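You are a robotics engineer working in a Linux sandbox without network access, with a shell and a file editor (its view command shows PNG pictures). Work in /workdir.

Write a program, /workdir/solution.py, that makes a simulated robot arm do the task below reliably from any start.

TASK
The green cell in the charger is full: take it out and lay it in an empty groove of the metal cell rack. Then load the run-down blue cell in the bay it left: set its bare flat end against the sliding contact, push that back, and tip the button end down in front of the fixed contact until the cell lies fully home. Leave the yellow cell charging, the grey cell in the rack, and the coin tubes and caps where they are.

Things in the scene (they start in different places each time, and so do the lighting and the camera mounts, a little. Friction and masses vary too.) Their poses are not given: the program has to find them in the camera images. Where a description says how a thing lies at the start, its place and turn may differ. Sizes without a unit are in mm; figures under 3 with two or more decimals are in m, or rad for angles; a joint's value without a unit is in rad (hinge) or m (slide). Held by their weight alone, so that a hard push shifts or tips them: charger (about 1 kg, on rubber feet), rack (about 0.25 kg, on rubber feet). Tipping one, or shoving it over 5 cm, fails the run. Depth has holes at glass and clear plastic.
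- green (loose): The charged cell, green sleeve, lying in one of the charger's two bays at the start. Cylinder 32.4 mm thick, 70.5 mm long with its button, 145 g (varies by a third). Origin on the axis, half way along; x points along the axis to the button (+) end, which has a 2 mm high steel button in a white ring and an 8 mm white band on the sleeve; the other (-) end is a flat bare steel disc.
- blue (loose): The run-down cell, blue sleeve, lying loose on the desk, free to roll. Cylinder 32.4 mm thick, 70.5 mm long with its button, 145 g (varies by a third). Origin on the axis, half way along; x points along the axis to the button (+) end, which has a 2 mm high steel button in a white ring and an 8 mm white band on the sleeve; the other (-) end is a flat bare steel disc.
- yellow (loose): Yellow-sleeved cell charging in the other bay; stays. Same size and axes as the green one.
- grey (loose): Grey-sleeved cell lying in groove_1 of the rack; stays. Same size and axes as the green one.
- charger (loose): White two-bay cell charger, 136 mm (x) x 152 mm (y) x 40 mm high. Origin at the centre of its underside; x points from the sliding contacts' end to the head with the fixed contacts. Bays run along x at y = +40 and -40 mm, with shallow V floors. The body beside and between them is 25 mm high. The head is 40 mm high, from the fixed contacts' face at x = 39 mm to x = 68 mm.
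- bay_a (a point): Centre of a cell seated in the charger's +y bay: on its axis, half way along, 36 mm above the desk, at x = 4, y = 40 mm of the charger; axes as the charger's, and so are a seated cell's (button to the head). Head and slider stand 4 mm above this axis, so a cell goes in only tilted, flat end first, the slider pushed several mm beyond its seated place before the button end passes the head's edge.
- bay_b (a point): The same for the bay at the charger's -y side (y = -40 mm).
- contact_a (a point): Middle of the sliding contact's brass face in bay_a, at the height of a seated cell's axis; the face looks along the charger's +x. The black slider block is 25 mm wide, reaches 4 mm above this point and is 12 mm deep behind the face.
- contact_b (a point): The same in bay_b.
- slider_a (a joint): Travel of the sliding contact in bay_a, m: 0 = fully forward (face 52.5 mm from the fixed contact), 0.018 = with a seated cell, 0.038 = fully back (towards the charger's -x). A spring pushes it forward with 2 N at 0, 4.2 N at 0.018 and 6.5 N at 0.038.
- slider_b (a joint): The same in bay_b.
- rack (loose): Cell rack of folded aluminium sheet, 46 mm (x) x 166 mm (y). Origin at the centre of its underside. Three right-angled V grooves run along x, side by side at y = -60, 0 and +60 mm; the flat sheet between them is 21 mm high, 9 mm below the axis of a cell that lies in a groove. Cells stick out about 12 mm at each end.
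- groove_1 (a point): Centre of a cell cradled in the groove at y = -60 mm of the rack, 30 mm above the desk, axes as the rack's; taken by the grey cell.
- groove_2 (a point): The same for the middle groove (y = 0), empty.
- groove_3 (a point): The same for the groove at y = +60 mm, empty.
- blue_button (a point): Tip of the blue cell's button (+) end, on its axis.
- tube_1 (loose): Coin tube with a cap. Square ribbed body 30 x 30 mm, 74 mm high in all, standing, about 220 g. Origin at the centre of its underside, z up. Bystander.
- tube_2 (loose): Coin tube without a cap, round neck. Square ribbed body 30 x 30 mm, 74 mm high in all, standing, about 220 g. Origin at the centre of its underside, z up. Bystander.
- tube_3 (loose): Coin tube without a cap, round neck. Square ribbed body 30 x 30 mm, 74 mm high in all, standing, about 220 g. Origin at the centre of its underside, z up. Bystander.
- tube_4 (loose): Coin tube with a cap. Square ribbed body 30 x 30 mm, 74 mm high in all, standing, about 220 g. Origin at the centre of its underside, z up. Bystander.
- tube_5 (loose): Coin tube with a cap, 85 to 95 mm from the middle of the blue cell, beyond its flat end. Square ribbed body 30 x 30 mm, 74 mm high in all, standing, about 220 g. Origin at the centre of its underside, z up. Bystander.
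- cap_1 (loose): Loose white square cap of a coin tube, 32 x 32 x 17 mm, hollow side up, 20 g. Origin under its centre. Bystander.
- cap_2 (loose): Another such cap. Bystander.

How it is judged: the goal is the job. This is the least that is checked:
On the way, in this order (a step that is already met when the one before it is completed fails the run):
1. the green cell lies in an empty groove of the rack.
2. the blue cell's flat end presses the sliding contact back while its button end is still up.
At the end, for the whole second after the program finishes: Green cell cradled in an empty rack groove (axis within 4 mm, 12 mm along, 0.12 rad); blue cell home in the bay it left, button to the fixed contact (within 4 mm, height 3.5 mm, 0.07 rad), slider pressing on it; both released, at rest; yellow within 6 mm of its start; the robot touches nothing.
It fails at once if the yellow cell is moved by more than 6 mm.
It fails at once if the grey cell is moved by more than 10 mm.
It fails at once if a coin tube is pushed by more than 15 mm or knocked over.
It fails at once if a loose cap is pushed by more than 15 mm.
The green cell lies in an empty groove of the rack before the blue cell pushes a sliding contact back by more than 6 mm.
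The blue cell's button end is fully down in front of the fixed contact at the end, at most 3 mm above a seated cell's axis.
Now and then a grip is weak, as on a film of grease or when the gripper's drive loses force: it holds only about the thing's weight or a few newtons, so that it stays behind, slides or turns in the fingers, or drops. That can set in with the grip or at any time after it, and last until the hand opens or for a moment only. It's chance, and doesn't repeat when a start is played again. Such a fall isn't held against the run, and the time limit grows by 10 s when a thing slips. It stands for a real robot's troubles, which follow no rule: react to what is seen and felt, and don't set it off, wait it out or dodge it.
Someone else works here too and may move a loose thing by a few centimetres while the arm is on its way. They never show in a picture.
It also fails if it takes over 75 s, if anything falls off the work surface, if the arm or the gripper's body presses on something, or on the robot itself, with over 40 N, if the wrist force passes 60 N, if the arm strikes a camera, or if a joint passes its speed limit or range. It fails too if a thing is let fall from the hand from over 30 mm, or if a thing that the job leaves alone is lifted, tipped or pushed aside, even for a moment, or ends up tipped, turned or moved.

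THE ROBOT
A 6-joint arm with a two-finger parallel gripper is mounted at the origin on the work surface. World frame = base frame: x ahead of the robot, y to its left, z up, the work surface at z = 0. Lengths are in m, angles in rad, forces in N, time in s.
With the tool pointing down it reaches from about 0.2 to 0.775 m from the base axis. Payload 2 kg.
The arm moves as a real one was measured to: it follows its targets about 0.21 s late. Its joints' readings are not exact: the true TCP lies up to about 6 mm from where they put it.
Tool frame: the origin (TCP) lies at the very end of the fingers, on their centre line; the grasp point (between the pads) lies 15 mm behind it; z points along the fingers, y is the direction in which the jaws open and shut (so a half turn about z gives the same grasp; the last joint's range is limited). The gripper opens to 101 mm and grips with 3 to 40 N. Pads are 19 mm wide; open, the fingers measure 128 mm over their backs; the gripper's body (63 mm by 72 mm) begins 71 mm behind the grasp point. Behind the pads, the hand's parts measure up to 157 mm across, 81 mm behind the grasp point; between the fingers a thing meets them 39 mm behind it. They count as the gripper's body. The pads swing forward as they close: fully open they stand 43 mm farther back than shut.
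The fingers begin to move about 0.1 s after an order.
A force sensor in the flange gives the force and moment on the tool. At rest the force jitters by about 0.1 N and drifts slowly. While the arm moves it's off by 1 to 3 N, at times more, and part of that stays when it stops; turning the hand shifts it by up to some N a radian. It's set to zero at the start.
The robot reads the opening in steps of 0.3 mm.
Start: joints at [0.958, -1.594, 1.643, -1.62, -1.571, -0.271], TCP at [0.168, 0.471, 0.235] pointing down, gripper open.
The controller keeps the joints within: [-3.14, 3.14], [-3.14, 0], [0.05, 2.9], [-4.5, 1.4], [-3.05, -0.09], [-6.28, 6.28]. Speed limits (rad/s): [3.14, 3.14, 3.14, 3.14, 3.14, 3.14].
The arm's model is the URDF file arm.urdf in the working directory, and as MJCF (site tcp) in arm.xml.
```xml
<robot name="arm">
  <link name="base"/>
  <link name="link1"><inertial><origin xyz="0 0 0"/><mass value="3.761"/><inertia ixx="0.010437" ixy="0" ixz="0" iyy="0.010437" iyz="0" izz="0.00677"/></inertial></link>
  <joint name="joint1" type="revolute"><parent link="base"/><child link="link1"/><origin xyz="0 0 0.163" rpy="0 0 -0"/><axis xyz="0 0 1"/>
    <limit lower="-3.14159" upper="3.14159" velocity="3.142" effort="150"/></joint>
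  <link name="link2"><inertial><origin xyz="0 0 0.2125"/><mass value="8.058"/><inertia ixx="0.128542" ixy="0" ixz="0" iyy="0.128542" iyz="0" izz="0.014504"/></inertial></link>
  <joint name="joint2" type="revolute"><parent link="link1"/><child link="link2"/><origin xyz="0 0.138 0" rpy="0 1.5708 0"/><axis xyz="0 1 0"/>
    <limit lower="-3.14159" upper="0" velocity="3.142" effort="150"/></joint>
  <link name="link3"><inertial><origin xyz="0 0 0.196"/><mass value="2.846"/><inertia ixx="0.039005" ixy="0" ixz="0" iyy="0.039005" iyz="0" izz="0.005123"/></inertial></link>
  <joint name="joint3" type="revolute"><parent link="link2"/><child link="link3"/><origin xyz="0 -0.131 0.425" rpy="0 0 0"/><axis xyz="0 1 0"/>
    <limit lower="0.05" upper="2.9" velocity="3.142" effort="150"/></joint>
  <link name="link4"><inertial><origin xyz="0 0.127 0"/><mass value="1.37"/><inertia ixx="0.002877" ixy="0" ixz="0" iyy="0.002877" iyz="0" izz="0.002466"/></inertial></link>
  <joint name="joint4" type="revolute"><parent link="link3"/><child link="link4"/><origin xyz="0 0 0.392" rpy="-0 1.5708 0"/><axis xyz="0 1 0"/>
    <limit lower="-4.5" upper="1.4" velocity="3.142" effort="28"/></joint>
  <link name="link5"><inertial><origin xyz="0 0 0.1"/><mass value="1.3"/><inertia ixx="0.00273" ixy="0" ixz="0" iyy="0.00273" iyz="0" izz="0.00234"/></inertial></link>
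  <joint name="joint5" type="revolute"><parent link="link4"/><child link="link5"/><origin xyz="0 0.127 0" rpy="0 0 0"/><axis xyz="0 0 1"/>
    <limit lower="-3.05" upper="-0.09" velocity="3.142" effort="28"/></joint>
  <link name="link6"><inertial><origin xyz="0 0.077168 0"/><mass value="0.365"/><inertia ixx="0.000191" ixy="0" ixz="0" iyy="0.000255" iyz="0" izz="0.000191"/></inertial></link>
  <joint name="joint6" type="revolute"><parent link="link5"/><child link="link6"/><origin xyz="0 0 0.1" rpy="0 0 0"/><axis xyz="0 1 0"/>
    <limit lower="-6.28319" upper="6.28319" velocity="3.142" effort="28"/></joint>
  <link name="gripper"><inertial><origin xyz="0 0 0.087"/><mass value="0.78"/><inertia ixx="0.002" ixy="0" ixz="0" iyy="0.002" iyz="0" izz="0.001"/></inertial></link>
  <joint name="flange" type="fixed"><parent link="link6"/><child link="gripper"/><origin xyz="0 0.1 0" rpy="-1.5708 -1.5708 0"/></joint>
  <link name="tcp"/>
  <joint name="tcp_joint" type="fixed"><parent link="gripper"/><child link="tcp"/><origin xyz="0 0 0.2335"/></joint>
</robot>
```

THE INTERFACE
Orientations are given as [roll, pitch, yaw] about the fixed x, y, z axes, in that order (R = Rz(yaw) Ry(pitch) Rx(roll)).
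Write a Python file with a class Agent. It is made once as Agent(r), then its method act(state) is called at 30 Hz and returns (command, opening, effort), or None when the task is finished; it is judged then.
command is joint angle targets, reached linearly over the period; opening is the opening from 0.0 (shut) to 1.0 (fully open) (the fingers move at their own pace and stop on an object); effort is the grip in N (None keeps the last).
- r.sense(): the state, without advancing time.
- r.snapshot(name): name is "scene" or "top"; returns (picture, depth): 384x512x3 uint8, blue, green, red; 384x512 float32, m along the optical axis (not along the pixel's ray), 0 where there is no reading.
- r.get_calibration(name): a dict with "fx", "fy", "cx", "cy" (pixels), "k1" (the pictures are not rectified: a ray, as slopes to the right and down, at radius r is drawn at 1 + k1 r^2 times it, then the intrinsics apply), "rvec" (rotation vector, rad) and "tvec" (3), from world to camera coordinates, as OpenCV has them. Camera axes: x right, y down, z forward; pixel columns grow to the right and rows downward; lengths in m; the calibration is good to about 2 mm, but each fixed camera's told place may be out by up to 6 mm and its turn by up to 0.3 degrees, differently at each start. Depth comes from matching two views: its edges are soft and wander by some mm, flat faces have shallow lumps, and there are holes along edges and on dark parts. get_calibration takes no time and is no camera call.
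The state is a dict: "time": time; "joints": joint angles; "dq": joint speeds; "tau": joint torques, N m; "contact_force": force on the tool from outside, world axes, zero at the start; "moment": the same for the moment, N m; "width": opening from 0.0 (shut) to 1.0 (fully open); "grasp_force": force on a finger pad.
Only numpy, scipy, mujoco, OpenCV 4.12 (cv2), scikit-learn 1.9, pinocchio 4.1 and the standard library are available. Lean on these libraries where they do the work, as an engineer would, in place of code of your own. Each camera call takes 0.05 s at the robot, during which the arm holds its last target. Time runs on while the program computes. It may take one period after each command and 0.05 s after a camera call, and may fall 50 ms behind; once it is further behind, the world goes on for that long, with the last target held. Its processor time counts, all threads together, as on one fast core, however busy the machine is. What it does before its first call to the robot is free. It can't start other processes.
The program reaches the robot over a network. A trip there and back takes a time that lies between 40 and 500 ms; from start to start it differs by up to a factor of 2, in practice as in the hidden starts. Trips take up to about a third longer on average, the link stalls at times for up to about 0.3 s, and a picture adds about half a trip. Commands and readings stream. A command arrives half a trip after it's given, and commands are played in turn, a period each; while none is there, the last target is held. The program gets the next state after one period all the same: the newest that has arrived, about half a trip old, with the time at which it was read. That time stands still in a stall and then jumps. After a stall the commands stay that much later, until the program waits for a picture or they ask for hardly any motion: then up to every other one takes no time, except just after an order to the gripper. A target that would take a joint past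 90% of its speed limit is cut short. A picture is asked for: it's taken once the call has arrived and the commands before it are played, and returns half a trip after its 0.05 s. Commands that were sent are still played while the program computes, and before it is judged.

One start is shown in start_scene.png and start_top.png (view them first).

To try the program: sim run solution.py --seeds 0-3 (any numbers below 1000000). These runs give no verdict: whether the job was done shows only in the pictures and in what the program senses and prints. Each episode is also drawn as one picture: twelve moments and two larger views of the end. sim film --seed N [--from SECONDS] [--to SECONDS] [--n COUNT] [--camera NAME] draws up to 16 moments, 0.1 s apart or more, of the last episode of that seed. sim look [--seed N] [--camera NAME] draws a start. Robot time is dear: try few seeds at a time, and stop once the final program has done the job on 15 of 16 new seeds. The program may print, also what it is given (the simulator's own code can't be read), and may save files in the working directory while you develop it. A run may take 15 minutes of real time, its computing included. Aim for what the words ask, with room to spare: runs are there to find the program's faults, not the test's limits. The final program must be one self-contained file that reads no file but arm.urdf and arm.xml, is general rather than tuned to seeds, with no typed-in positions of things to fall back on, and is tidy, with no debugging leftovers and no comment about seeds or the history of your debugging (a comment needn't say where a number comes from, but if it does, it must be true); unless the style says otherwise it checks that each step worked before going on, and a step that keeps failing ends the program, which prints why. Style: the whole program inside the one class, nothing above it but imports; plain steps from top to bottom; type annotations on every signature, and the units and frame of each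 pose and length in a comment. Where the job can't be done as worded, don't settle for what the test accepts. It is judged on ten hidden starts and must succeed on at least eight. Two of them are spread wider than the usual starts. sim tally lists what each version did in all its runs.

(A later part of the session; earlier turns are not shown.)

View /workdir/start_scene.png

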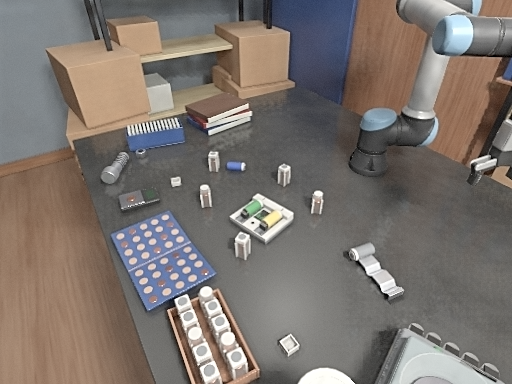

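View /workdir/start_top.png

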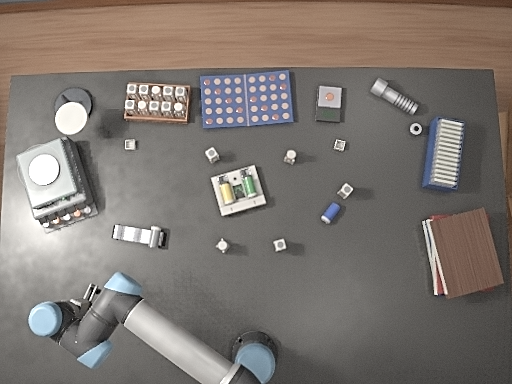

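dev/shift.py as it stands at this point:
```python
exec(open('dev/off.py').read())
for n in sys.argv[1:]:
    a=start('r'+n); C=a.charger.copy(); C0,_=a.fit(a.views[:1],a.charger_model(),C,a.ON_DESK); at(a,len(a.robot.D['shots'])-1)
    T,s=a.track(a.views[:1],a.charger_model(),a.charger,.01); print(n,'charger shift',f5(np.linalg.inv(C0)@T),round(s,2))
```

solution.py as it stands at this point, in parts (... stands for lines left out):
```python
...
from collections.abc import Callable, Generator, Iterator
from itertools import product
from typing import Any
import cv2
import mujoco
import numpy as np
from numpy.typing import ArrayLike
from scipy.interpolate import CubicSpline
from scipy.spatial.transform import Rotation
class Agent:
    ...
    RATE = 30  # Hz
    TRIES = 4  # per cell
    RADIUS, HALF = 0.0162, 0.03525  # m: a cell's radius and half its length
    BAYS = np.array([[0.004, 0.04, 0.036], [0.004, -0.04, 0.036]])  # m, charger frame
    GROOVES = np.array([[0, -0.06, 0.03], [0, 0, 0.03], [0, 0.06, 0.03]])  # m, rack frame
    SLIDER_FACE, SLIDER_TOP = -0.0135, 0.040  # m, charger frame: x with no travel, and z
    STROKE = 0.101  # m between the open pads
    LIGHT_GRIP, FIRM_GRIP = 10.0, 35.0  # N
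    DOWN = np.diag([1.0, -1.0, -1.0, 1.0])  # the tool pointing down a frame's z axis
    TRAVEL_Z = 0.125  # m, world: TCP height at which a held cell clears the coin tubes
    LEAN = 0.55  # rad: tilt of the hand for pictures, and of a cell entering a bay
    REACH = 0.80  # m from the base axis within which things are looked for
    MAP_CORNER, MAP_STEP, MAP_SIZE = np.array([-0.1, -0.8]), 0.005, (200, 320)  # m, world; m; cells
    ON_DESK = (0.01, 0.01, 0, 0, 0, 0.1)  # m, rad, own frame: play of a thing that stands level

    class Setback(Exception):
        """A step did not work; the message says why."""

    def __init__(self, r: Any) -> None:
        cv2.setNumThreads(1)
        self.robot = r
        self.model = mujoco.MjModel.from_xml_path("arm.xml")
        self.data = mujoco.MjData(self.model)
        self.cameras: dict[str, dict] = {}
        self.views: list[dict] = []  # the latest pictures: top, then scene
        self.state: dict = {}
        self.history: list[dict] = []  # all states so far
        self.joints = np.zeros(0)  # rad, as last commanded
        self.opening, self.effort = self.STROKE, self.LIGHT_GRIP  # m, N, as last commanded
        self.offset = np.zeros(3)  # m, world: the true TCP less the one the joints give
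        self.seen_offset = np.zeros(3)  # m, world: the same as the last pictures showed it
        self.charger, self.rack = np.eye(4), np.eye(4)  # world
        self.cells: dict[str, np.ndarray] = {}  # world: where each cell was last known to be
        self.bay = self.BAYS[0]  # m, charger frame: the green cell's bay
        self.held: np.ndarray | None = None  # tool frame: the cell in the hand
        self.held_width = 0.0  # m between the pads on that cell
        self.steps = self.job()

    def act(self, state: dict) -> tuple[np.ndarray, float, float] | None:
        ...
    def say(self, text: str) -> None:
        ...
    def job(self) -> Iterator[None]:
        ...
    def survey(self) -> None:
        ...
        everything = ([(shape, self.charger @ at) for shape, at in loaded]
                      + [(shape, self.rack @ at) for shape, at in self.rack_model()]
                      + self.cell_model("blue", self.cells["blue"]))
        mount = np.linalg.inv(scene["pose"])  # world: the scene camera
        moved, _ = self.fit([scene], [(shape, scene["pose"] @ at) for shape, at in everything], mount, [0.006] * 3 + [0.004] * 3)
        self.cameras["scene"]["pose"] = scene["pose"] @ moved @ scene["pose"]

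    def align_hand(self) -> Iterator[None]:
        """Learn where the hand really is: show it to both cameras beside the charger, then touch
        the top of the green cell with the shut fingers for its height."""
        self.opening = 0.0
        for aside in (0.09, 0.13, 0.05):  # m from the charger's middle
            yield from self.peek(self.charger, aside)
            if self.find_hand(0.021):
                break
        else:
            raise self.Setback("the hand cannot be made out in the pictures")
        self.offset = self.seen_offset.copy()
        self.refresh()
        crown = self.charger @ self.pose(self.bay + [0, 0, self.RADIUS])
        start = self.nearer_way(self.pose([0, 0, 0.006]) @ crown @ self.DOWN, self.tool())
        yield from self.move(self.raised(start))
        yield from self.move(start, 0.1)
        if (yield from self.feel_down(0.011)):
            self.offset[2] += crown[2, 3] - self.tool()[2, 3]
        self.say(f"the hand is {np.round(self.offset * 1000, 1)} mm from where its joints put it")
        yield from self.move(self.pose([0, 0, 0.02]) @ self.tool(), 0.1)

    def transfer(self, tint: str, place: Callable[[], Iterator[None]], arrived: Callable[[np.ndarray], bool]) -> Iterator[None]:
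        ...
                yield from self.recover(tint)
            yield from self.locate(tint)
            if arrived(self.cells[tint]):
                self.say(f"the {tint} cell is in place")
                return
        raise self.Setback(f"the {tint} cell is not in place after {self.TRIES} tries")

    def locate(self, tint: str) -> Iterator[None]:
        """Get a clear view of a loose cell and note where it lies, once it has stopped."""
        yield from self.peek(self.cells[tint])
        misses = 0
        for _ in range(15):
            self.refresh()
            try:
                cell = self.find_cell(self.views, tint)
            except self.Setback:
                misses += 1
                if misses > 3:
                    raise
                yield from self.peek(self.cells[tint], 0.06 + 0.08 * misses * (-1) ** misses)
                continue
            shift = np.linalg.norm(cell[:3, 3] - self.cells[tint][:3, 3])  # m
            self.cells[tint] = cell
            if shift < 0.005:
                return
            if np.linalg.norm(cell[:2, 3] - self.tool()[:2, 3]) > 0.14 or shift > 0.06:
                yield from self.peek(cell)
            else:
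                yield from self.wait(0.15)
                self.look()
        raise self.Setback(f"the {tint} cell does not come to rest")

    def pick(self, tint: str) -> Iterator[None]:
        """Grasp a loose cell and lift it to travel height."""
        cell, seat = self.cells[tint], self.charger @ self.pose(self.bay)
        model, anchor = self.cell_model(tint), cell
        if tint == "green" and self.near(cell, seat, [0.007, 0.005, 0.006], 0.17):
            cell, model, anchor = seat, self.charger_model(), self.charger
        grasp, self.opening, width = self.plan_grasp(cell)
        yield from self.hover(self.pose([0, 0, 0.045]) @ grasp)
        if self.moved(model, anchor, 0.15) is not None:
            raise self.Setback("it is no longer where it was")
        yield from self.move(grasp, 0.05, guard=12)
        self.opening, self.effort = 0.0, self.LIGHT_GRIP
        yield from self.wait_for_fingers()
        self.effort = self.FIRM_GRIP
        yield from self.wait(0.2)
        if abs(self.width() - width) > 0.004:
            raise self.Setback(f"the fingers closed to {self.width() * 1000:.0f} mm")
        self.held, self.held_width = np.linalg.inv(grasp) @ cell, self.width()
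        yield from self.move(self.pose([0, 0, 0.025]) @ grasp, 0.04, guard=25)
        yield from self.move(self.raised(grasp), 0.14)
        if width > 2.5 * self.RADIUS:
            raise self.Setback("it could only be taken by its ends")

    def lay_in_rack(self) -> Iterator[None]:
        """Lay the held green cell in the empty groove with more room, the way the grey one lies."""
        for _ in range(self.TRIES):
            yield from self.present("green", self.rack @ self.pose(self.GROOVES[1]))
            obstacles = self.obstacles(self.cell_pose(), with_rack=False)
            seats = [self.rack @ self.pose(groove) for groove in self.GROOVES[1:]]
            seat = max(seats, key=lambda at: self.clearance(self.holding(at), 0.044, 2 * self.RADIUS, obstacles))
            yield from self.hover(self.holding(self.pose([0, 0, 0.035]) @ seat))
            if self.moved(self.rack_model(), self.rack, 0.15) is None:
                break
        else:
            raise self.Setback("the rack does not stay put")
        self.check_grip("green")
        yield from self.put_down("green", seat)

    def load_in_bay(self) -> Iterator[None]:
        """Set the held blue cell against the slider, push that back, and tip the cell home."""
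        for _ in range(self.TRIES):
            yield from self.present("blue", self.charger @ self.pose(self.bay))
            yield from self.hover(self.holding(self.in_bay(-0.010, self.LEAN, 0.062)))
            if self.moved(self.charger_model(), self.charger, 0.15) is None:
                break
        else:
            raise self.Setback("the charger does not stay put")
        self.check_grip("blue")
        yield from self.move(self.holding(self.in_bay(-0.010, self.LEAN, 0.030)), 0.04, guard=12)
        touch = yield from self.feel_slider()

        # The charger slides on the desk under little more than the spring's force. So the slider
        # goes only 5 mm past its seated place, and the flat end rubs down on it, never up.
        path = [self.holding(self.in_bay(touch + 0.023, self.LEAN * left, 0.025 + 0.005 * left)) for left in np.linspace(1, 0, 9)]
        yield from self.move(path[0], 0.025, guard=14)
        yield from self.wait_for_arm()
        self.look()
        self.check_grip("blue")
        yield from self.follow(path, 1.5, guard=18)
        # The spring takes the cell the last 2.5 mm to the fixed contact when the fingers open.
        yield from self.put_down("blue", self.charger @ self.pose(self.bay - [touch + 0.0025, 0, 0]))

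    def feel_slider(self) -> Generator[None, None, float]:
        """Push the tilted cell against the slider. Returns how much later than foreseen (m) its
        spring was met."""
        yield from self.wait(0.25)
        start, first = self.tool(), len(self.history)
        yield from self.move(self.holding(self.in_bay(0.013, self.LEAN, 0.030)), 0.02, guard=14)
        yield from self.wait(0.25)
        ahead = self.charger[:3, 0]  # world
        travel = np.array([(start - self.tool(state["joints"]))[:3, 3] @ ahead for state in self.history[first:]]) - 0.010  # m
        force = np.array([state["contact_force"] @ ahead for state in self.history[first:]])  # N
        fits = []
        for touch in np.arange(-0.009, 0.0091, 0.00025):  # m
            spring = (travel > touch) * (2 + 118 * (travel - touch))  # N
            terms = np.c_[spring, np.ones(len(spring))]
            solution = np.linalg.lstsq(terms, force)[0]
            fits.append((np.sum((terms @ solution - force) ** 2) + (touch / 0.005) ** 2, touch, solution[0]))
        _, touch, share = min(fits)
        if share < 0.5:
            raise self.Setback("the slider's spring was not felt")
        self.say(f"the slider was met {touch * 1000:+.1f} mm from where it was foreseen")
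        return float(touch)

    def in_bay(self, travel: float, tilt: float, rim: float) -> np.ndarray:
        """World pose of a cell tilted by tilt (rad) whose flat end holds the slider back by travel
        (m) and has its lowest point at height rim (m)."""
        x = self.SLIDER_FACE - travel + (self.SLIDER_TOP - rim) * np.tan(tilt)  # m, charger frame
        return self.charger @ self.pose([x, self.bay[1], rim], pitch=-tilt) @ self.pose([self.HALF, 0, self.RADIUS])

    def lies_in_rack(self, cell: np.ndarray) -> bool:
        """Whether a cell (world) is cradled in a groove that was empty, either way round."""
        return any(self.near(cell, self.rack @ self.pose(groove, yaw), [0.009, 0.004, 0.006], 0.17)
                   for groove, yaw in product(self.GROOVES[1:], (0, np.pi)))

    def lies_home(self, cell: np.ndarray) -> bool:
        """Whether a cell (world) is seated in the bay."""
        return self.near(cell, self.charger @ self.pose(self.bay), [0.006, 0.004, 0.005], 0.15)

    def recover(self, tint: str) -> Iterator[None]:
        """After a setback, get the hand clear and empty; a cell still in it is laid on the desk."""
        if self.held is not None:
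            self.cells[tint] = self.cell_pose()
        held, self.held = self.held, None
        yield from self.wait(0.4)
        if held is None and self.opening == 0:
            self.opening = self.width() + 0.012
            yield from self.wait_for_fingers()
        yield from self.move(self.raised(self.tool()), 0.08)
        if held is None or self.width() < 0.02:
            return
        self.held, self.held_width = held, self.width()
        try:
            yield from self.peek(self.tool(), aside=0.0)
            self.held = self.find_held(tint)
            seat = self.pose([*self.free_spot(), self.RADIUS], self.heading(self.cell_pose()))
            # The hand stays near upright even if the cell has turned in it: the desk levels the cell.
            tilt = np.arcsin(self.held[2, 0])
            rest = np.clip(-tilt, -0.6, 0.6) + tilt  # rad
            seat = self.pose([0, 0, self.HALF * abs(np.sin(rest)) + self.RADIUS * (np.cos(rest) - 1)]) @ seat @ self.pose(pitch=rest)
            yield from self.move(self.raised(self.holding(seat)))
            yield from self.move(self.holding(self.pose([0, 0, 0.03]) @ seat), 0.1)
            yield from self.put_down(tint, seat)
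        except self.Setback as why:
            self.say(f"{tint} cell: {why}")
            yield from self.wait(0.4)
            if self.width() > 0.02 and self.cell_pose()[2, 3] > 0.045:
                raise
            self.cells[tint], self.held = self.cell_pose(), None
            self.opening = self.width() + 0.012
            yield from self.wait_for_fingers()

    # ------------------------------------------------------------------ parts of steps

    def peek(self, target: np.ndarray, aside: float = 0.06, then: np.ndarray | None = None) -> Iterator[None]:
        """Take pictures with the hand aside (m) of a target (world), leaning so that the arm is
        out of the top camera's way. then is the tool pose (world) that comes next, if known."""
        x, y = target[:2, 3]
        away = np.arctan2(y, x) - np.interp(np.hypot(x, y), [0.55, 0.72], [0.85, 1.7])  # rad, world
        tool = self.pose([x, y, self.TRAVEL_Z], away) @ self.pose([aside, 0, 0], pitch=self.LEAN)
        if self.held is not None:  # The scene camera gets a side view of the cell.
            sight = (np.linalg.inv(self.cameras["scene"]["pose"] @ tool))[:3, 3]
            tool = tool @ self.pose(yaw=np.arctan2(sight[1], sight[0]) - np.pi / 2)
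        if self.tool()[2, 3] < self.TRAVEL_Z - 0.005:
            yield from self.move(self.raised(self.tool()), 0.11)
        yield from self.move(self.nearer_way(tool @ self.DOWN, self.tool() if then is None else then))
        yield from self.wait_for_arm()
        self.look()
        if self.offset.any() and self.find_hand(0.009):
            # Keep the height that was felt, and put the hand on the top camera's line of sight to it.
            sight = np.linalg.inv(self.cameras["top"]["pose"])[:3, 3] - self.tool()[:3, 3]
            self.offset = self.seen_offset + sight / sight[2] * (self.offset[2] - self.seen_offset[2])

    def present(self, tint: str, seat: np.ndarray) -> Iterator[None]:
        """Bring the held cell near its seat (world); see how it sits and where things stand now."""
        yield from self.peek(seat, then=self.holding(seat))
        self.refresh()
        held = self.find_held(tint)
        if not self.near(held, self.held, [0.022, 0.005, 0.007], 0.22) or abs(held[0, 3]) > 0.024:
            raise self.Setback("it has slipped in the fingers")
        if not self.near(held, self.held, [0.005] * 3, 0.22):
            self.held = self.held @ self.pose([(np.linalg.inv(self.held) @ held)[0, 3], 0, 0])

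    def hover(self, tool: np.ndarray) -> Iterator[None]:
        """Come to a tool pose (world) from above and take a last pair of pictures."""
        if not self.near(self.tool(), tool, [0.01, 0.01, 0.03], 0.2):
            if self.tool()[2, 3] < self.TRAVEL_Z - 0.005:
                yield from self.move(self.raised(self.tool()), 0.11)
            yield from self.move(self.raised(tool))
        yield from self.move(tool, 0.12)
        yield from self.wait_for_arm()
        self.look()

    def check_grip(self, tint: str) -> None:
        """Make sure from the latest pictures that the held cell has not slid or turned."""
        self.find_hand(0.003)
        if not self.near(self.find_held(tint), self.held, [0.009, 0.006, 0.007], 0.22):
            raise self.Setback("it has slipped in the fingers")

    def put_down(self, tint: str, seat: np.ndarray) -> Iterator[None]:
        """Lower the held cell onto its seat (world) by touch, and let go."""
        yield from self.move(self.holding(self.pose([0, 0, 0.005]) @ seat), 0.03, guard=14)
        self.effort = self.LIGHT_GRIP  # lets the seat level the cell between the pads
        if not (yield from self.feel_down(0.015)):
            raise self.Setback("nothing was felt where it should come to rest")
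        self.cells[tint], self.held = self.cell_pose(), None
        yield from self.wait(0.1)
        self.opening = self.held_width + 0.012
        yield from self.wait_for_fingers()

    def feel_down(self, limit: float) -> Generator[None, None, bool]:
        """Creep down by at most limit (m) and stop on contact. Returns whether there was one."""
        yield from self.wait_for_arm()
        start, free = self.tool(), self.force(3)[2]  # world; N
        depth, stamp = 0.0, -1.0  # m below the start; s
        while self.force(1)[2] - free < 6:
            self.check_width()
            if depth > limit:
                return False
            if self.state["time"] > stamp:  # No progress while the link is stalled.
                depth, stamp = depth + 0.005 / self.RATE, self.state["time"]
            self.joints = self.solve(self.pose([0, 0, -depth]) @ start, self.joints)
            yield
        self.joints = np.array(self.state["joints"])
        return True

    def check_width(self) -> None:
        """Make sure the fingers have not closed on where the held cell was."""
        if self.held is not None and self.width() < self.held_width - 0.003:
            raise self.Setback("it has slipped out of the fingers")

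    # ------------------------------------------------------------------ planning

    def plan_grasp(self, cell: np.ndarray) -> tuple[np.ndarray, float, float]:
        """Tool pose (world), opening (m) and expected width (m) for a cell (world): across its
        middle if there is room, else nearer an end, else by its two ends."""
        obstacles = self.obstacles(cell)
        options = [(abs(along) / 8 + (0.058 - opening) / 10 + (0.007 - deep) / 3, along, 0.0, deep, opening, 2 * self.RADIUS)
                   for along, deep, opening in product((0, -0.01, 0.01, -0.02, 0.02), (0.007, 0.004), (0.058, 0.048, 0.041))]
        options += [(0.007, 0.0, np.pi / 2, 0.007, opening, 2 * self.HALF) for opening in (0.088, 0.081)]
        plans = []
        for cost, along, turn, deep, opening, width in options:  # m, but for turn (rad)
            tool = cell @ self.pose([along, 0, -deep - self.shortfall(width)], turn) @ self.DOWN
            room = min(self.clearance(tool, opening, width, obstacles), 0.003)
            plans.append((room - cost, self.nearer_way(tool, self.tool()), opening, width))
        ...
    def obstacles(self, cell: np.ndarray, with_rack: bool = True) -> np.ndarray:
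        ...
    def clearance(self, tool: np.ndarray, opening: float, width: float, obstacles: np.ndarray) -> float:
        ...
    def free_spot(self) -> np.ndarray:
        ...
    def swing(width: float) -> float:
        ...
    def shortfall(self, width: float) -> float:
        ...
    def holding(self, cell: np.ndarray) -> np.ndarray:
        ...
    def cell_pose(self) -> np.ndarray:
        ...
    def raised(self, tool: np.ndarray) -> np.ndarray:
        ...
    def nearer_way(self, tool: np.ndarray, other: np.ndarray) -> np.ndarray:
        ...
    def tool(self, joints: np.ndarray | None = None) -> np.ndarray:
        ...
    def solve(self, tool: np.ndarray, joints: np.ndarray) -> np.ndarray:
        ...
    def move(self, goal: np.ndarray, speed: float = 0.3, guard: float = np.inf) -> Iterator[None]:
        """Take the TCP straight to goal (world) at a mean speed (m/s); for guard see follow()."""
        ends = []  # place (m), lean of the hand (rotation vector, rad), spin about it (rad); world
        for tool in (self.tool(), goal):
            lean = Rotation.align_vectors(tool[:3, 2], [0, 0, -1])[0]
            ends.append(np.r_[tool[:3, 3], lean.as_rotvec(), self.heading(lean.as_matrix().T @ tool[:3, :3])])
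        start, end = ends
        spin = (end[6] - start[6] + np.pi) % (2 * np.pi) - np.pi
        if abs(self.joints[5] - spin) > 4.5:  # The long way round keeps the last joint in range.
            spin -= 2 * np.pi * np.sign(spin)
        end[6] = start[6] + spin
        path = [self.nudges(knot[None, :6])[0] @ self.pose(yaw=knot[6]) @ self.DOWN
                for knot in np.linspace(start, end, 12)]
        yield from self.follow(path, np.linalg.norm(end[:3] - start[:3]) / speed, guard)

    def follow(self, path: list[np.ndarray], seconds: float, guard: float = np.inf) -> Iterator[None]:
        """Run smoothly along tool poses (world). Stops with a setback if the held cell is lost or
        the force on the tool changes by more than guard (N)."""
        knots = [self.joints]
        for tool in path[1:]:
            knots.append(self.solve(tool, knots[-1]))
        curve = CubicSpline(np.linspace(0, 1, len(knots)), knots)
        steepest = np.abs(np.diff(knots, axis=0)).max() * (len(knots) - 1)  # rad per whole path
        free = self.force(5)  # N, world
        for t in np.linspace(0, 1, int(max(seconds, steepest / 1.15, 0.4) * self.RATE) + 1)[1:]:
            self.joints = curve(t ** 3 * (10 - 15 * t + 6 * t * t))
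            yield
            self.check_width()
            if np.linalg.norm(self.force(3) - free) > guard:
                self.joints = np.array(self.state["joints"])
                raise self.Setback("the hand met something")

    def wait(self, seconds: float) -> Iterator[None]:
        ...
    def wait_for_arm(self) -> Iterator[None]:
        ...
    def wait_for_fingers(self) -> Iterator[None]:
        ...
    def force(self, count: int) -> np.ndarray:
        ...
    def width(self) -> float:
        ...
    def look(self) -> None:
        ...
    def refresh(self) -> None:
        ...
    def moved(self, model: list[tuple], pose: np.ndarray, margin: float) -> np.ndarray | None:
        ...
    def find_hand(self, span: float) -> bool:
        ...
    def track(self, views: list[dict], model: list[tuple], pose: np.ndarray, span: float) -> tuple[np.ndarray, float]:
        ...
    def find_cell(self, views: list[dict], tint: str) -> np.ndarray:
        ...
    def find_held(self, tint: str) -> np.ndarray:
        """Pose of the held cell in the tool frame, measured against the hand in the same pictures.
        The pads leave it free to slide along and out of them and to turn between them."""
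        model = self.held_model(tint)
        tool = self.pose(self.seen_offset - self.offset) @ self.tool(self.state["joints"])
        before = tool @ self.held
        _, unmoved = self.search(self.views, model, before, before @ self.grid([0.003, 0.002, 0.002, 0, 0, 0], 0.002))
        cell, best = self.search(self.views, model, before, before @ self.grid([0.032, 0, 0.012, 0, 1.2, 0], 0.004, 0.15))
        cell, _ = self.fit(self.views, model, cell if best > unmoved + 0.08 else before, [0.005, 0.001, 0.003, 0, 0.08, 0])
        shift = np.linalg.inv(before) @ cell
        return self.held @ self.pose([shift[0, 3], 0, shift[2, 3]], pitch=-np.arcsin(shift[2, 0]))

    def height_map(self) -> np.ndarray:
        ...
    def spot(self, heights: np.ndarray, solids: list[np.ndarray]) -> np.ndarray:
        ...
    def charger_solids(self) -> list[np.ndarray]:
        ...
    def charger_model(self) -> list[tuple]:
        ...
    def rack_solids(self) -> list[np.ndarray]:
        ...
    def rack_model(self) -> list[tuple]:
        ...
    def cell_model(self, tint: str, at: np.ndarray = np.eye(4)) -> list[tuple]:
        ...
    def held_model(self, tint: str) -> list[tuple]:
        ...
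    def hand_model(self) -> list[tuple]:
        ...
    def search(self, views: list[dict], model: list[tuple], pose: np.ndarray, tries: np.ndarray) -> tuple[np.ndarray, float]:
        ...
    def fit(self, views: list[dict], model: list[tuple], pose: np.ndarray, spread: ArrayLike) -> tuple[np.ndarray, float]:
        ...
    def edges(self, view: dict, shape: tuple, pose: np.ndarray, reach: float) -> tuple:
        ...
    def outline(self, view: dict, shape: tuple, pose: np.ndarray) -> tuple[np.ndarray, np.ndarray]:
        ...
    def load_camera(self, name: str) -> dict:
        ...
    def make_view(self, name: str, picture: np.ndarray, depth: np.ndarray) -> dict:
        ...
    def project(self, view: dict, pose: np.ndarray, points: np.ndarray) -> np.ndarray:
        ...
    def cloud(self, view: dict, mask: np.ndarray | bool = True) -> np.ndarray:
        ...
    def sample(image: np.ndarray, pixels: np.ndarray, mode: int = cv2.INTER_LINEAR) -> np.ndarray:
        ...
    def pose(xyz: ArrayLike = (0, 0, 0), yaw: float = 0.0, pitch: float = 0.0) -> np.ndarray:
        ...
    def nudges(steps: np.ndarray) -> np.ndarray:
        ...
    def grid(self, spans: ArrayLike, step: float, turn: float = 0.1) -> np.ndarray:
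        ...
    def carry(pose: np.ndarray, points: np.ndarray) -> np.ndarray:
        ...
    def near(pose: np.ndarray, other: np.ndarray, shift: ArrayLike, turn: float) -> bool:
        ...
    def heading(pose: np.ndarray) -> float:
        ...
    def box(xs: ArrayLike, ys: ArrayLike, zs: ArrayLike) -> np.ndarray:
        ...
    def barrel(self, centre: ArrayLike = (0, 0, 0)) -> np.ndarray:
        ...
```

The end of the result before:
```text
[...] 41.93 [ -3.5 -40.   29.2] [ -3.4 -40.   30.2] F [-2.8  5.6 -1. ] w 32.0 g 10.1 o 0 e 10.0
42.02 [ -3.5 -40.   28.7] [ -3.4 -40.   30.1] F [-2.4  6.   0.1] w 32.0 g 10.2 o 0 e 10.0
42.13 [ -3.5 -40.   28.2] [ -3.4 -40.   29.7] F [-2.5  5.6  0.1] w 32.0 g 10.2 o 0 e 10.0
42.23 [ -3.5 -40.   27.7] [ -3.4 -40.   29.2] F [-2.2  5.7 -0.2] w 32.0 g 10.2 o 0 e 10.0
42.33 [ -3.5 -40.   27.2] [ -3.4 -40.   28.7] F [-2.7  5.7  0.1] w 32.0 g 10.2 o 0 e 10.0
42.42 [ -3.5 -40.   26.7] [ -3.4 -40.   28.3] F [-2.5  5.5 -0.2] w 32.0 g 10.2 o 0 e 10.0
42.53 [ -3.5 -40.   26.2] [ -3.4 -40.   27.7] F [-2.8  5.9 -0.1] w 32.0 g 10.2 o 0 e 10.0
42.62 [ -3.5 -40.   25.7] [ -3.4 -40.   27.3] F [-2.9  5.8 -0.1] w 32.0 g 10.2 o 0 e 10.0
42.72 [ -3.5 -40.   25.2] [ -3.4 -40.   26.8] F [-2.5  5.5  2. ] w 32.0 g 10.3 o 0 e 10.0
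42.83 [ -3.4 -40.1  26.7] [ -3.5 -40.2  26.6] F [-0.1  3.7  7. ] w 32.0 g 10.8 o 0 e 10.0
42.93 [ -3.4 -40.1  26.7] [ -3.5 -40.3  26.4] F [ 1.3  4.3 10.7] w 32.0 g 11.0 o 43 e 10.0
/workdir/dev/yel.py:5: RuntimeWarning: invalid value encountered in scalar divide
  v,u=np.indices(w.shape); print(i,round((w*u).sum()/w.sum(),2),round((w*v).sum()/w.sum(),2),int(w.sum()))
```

```bash
cd /workdir; python - <<'E'
import cv2,numpy as np
im=cv2.imread('pics/part_1_6.png'); F=[im[i//4*225:i//4*225+225,i%4*300:i%4*300+300] for i in range(16)]
cv2.imwrite('pics/a.png',np.vstack([np.hstack([cv2.resize(f[100:140,115:165],None,fx=7,fy=7,interpolation=cv2.INTER_CUBIC) for f in F[r*4:r*4+4]]) for r in range(4)]))
g=[cv2.cvtColor(f,6).astype(np.float32) for f in F]
for i,f in enumerate(g):
    w=np.clip(f[126:133,126:146]-150,0,None); v,u=np.indices(w.shape); print(36.6+i*.5,round((w*u).sum()/w.sum(),2),round((w*v).sum()/w.sum(),2),int(w.sum()))
E
```

View /workdir/pics/a.png

```text
36.6 11.19 3.67 4557
37.1 11.72 3.88 4258
37.6 12.5 4.31 3573
38.1 12.82 4.35 3475
38.6 13.4 4.3 3378
39.1 13.39 4.32 3366
39.6 13.38 4.33 3356
40.1 13.28 4.31 3316
40.6 12.67 4.16 3357
41.1 11.94 4.1 3299
41.6 10.5 3.77 3739
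42.1 10.34 3.73 3884
42.6 9.91 3.53 3954
43.1 9.52 3.51 3787
43.6 9.55 3.52 3721
44.1 10.97 3.62 4194
```

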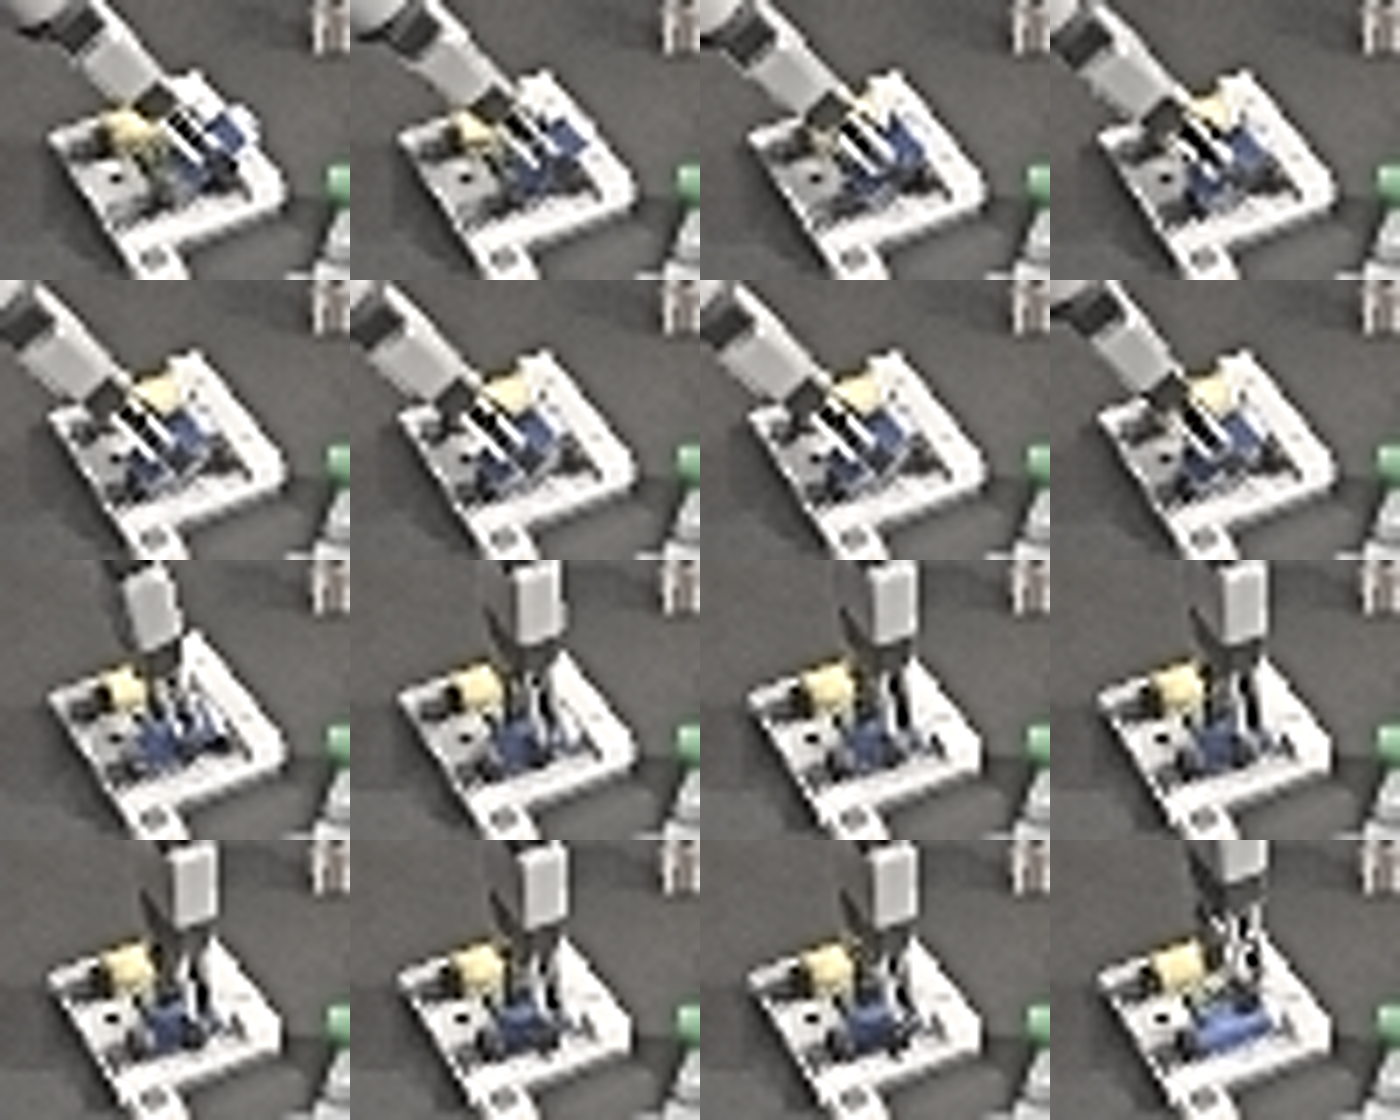

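```bash
cd /workdir; python - <<'E'
s=open('solution.py').read()
def swap(start,end,new):
    global s
    a=s.index(start); b=s.index(end,a); s=s[:a]+new+s[b:]
def rep(a,b):
    global s
    assert a in s,a
    s=s.replace(a,b)
rep("    LEAN = 0.55  # rad: tilt of the hand for pictures, and of a cell entering a bay\n","""    LEAN = 0.55  # rad: tilt of the hand for pictures
    ENTRY_TILT, ENTRY_RIM = 0.45, 0.031  # rad; m, height of its lowest point: a cell entering a bay
""")
swap("    def align_hand","        self.refresh()\n        crown",'''    def align_hand(self) -> Iterator[None]:
        """Learn where the hand really is: show it to both cameras beside the charger, then touch
        the top of the green cell with the shut fingers for its height."""
        self.opening = 0.0
        for aside in (0.09, 0.13, 0.05):  # m from the charger's middle
            yield from self.peek(self.charger[:2, 3], None, aside)
            if self.find_hand(0.021):
                break
        else:
            raise self.Setback("the hand cannot be made out in the pictures")
        self.offset = self.seen_offset.copy()
''')
rep('''        self.say(f"the hand is {''','''        self.charger_offset = self.offset.copy()
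        self.say(f"the hand is {''')
rep('''        self.seen_offset = np.zeros(3)''','''        self.charger_offset: np.ndarray | None = None  # m, world: the same at the charger
        self.seen_offset = np.zeros(3)''')
swap("    def locate","    def pick",'''    def locate(self, tint: str) -> Iterator[None]:
        """Get a clear view of a loose cell and note where it lies, once it has stopped."""
        cell, misses = self.cells[tint], 0
        yield from self.peek(cell[:2, 3], self.heading(cell))
        for _ in range(15):
            self.refresh()
            try:
                cell = self.find_cell(self.views, tint)
            except self.Setback:
                misses += 1
                if misses > 3:
                    raise
                yield from self.peek(cell[:2, 3], None, 0.06 + 0.08 * misses * (-1) ** misses)
                continue
            shift = np.linalg.norm(cell[:3, 3] - self.cells[tint][:3, 3])  # m
            self.cells[tint] = cell
            if shift < 0.006:
                return
            if np.linalg.norm(cell[:2, 3] - self.tool()[:2, 3]) > 0.17:
                yield from self.peek(cell[:2, 3], self.heading(cell))
            else:
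                yield from self.wait(0.15)
                self.look()
        raise self.Setback(f"the {tint} cell does not come to rest")

''')
rep('''        self.check_grip("green")
        yield from self.put_down("green", seat)''','''        self.check_grip("green")
        yield from self.put_down("green", seat)''')
swap("    def load_in_bay","        ahead = self.charger",'''    def load_in_bay(self) -> Iterator[None]:
        """Set the held blue cell against the slider, push that back, and tip the cell home."""
        for _ in range(self.TRIES):
            yield from self.present("blue", self.charger @ self.pose(self.bay))
            yield from self.hover(self.pose([0, 0, 0.03]) @ self.in_bay(-0.010))
            if self.moved(self.charger_model(), self.charger, 0.15) is None:
                break
        else:
            raise self.Setback("the charger does not stay put")
        before = self.check_grip("blue")
        entry = self.in_bay(-0.010)
        yield from self.move(entry, 0.04, guard=12)

        # The charger slides on the desk under little more than the spring's force. So the slider
        # goes only 5 mm past its seated place, and the flat end rubs down on it, never up.
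        try:
            late = yield from self.feel_slider()
            yield from self.move(self.in_bay(late + 0.023), 0.025, guard=14)
            yield from self.wait_for_arm()
            self.look()
            if not self.near(self.find_held("blue"), before, [0.005] * 3, 0.17):
                raise self.Setback("it has slipped in the fingers")
        except self.Setback:
            yield from self.move(entry, 0.04, guard=14)
            raise
        try:
            yield from self.follow([self.in_bay(late + 0.023, left) for left in np.linspace(1, 0, 9)], 1.3, guard=18)
            # The spring takes the cell the last 2.5 mm to the fixed contact when the fingers open.
            yield from self.put_down("blue", self.charger @ self.pose(self.bay - [late + 0.0025, 0, 0]))
        except self.Setback:
            yield from self.let_go("blue")
            raise

    def feel_slider(self) -> Generator[None, None, float]:
        """Push the tilted cell against the slider. Returns how much later than foreseen (m) its
        spring was met."""
        yield from self.wait(0.2)
        start, first = self.in_bay(0.0), len(self.history)
        yield from self.move(self.in_bay(0.014), 0.022, guard=14)
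        yield from self.wait(0.2)
        for _ in range(self.RATE):
            if np.linalg.norm((self.tool(self.state["joints"]) - self.tool())[:3, 3]) < 0.003:
                break
            yield
''')
rep("[first:]]) - 0.010  # m","[first:]])  # m")
swap("    def in_bay","    def lies_in_rack",'''    def in_bay(self, travel: float, left: float = 1.0) -> np.ndarray:
        """Tool pose (world) at which the held cell's flat end holds the slider back by travel (m),
        with the share left of its tipping still to do."""
        tilt, rim = self.ENTRY_TILT * left, self.ENTRY_RIM - 0.004 * (1 - left)  # rad; m
        x = self.SLIDER_FACE - travel + (self.SLIDER_TOP - rim) * np.tan(tilt)  # m, charger frame
        return self.holding(self.charger @ self.pose([x, self.bay[1], rim], pitch=-tilt) @ self.pose([self.HALF, 0, self.RADIUS]))

''')
swap("    def recover","    def hover",'''    def recover(self, tint: str) -> Iterator[None]:
        """After a setback, get the hand empty; a cell that is still in it is laid on the desk."""
        yield from self.wait(0.4)
        if self.held is None:
            if self.opening == 0:
                yield from self.open_fingers()
            return
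        try:
            self.check_width()
            yield from self.peek(self.tool()[:2, 3], self.heading(self.tool()), 0.0)
            if self.held_width < 2.5 * self.RADIUS:
                self.held = self.find_held(tint)
            # The hand leans no more than it has to; the desk does the rest of the levelling.
            turned = np.arcsin(self.held[2, 0])  # rad
            pitch = turned - np.clip(turned, -0.6, 0.6)  # rad
            height = self.HALF * abs(np.sin(pitch)) + self.RADIUS * np.cos(pitch)  # m
            seat = self.pose([*self.free_spot(), height], self.heading(self.cell_pose()), pitch)
            yield from self.move(self.raised(self.holding(seat)), 0.25)
            yield from self.move(self.holding(self.pose([0, 0, 0.025]) @ seat), 0.1)
            yield from self.put_down(tint, seat)
        except self.Setback:
            yield from self.wait(0.3)
            if self.width() < 0.02:
                self.cells[tint], self.held = self.cell_pose(), None
            elif self.cell_pose()[2, 3] < 0.06:
                yield from self.let_go(tint)
            else:
                raise

    # ------------------------------------------------------------------ parts of steps

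    def peek(self, place: np.ndarray, yaw: float | None, aside: float = 0.06) -> Iterator[None]:
        """Take pictures with the hand aside (m) of a place (x, y in m, world), leaning so that the
        arm is out of the top camera's way. yaw (rad, world) is the hand's turn for the next step;
        with None it shows its broad side."""
        bearing, radius = np.arctan2(place[1], place[0]), np.clip(np.hypot(*place), 0.3, 0.72)  # rad; m
        away = bearing - np.interp(radius, [0.55, 0.72], [0.85, 1.7])  # rad, world
        tool = self.pose(yaw=bearing) @ self.pose([radius, 0, self.TRAVEL_Z], away - bearing) @ self.pose([aside, 0, 0], pitch=self.LEAN)
        spin = 0.0 if yaw is None else yaw - away  # rad
        if self.held is None:
            tool = self.nearer_way(tool @ self.pose(yaw=spin) @ self.DOWN, self.tool())
        else:  # The scene camera gets nearly a side view of the cell.
            sight = np.linalg.inv(self.cameras["scene"]["pose"] @ tool)[:3, 3]
            askew = (spin - np.arctan2(sight[1], sight[0])) % np.pi - np.pi / 2  # rad
            tool = tool @ self.pose(yaw=spin - askew + np.clip(askew, -0.4, 0.4)) @ self.DOWN
        yield from self.rise()
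        yield from self.move(tool, 0.38 if self.held is None else 0.28)
        yield from self.wait_for_arm()
        self.look()
        if self.charger_offset is None:
            return
        if np.linalg.norm(place - self.charger[:2, 3]) < 0.1:
            self.offset = self.charger_offset
        elif self.find_hand(0.009):
            # Keep the height that was felt, and put the hand on the top camera's line of sight to it.
            sight = np.linalg.inv(self.cameras["top"]["pose"])[:3, 3] - self.tool()[:3, 3]
            self.offset = self.seen_offset + sight / sight[2] * (self.offset[2] - self.seen_offset[2])

    def present(self, tint: str, seat: np.ndarray) -> Iterator[None]:
        """Bring the held cell near its seat (world); see how it sits and where things stand now."""
        yield from self.peek(seat[:2, 3], self.heading(self.holding(seat)))
        self.refresh()
        self.check_grip(tint)

    def rise(self) -> Iterator[None]:
        """Go straight up to travel height."""
        if self.tool()[2, 3] < self.TRAVEL_Z - 0.005:
            yield from self.move(self.raised(self.tool()), 0.13)

''')
swap("    def hover","    def check_width",'''    def hover(self, tool: np.ndarray) -> Iterator[None]:
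        """Come to a tool pose (world) from above and take a last pair of pictures."""
        if not self.near(self.tool(), tool, [0.01, 0.01, 0.03], 0.2):
            yield from self.rise()
            yield from self.move(self.raised(tool))
        yield from self.move(tool, 0.12)
        yield from self.wait_for_arm()
        self.look()

    def check_grip(self, tint: str) -> np.ndarray:
        """The held cell's pose (tool frame) in the latest pictures. A slide that stands out from
        the noise is allowed for from now on; a cell that can no longer be placed is a setback."""
        seen = self.find_held(tint)
        if abs(seen[0, 3]) > 0.022 or abs(seen[2, 0]) > 0.22 or seen[2, 3] > -0.003:
            raise self.Setback("it has slipped in the fingers")
        along, _, up = (np.linalg.inv(self.held) @ seen)[:3, 3]  # m, cell frame
        self.held = self.held @ self.pose([along * (abs(along) > 0.005), 0, up * (up < -0.003)])
        return seen

    def put_down(self, tint: str, seat: np.ndarray) -> Iterator[None]:
        """Lower the held cell onto its seat (world) by touch, and let go."""
        yield from self.move(self.holding(self.pose([0, 0, 0.005]) @ seat), 0.03, guard=14)
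        if not (yield from self.feel_down(0.015)):
            raise self.Setback("nothing was felt where it should come to rest")
        yield from self.let_go(tint)

    def feel_down(self, limit: float) -> Generator[None, None, bool]:
        """Creep down by at most limit (m) and stop on contact; returns whether there was one. The
        grip eases on the way, so that a seat can level the cell between the pads."""
        start, free = self.tool(), np.inf  # world; N
        depth, stamp = 0.0, -1.0  # m below the start; s
        while self.force(1)[2] - free < 6:
            self.check_width()
            if depth > limit:
                return False
            if self.state["time"] > stamp:  # No progress while the link is stalled.
                depth, stamp = depth + 0.005 / self.RATE, self.state["time"]
            if depth > 0.001:  # The arm is about at the start by now.
                free = self.force(3)[2] if np.isinf(free) else free
                self.effort = max(self.effort - 2.5, self.LIGHT_GRIP)
            self.joints = self.solve(self.pose([0, 0, -depth]) @ start, self.joints)
            yield
        self.joints = np.array(self.state["joints"])
        return True

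    def let_go(self, tint: str) -> Iterator[None]:
        """Release the held cell where it is."""
        self.cells[tint], self.held = self.cell_pose(), None
        yield from self.wait(0.1)
        yield from self.open_fingers()

    def open_fingers(self) -> Iterator[None]:
        """Open just enough to be clear of what is between the pads."""
        self.opening = min(self.width() + 0.012, self.STROKE)
        yield from self.wait_for_fingers()

''')
rep('''        model = self.held_model(tint)
        tool =''','''        self.find_hand(0.006)
        model = self.held_model(tint)
        tool =''')
rep('''        spin = (end[6] - start[6] + np.pi) % (2 * np.pi) - np.pi
        if abs(self.joints[5] - spin) > 4.5:  # The long way round keeps the last joint in range.''','''        spin = (end[6] - start[6] + np.pi) % (2 * np.pi) - np.pi
        swing = np.arctan2(end[1], end[0]) - np.arctan2(start[1], start[0])  # rad, about the base
        if abs(spin) > 0.7 and abs(self.joints[5] + swing - spin) > 5.0:  # The long way round keeps the last joint in range.''')
rep("steepest / 1.15","steepest / 1.3")
rep("        yield from self.move(self.raised(grasp), 0.14)\n","        yield from self.rise()\n")
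open('solution.py','w').write(s)
E
cat > dev/t10.py <<'E'
exec(open('dev/off.py').read())
for n in ['r1','r5','r6','r7']+[f's{k}' for k in (8,9,10,11,12,13,14)]:
    a=start(n)
    if n[0]=='r': at(a,len(a.robot.D['shots'])-1)
    out=[]
    for t in('green','blue'):
        sc=[]; S=a.search
        def spy(*x):
            r=S(*x); sc.append(r[1]); return r
        a.search=spy; c=a.find_cell(a.views,t); best=max(sc[:12]); sc.clear()
        uv=a.project(a.views[0],c,a.barrel()*1.5); m=np.zeros((384,512),np.uint8); cv2.fillConvexPoly(m,cv2.convexHull(uv.astype(np.int32)),1); a.views[0]['depth']=a.views[0]['depth']*(1-m)
        try: c=a.find_cell(a.views,t)
        except Exception: c=np.eye(4)
        out+=[t,round(best,2),round(max(sc[:12]+[0]),2),f5(c)[:2]]; a.search=S
    print(n,*out)
E
python dev/t10.py
```

```text
r1 green 0.46 0 [0.0, 0.0] blue 0.84 0.55 [573.1, -589.0]
r5 green 0.7 0 [0.0, 0.0] blue 0.79 0.54 [579.5, -602.6]
r6 green 0.74 0 [0.0, 0.0] blue 0.79 0.26 [0.0, 0.0]
r7 green 0.71 0 [0.0, 0.0] blue 0.84 0.52 [585.5, -600.9]
s8 green 0.68 0 [0.0, 0.0] blue 0.8 0.53 [575.4, -593.5]
s9 green 0.71 0 [0.0, 0.0] blue 0.8 0.44 [0.0, 0.0]
s10 green 0.64 0 [0.0, 0.0] blue 0.84 0.52 [587.0, -581.7]
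s11 green 0.68 0 [0.0, 0.0] blue 0.9 0.53 [581.9, -588.5]
s12 green 0.7 0.12 [0.0, 0.0] blue 0.84 0.4 [0.0, 0.0]
s13 green 0.57 0 [0.0, 0.0] blue 0.8 0.52 [602.7, -581.1]
s14 green 0.74 0 [0.0, 0.0] blue 0.87 0.52 [579.7, -588.2]
```

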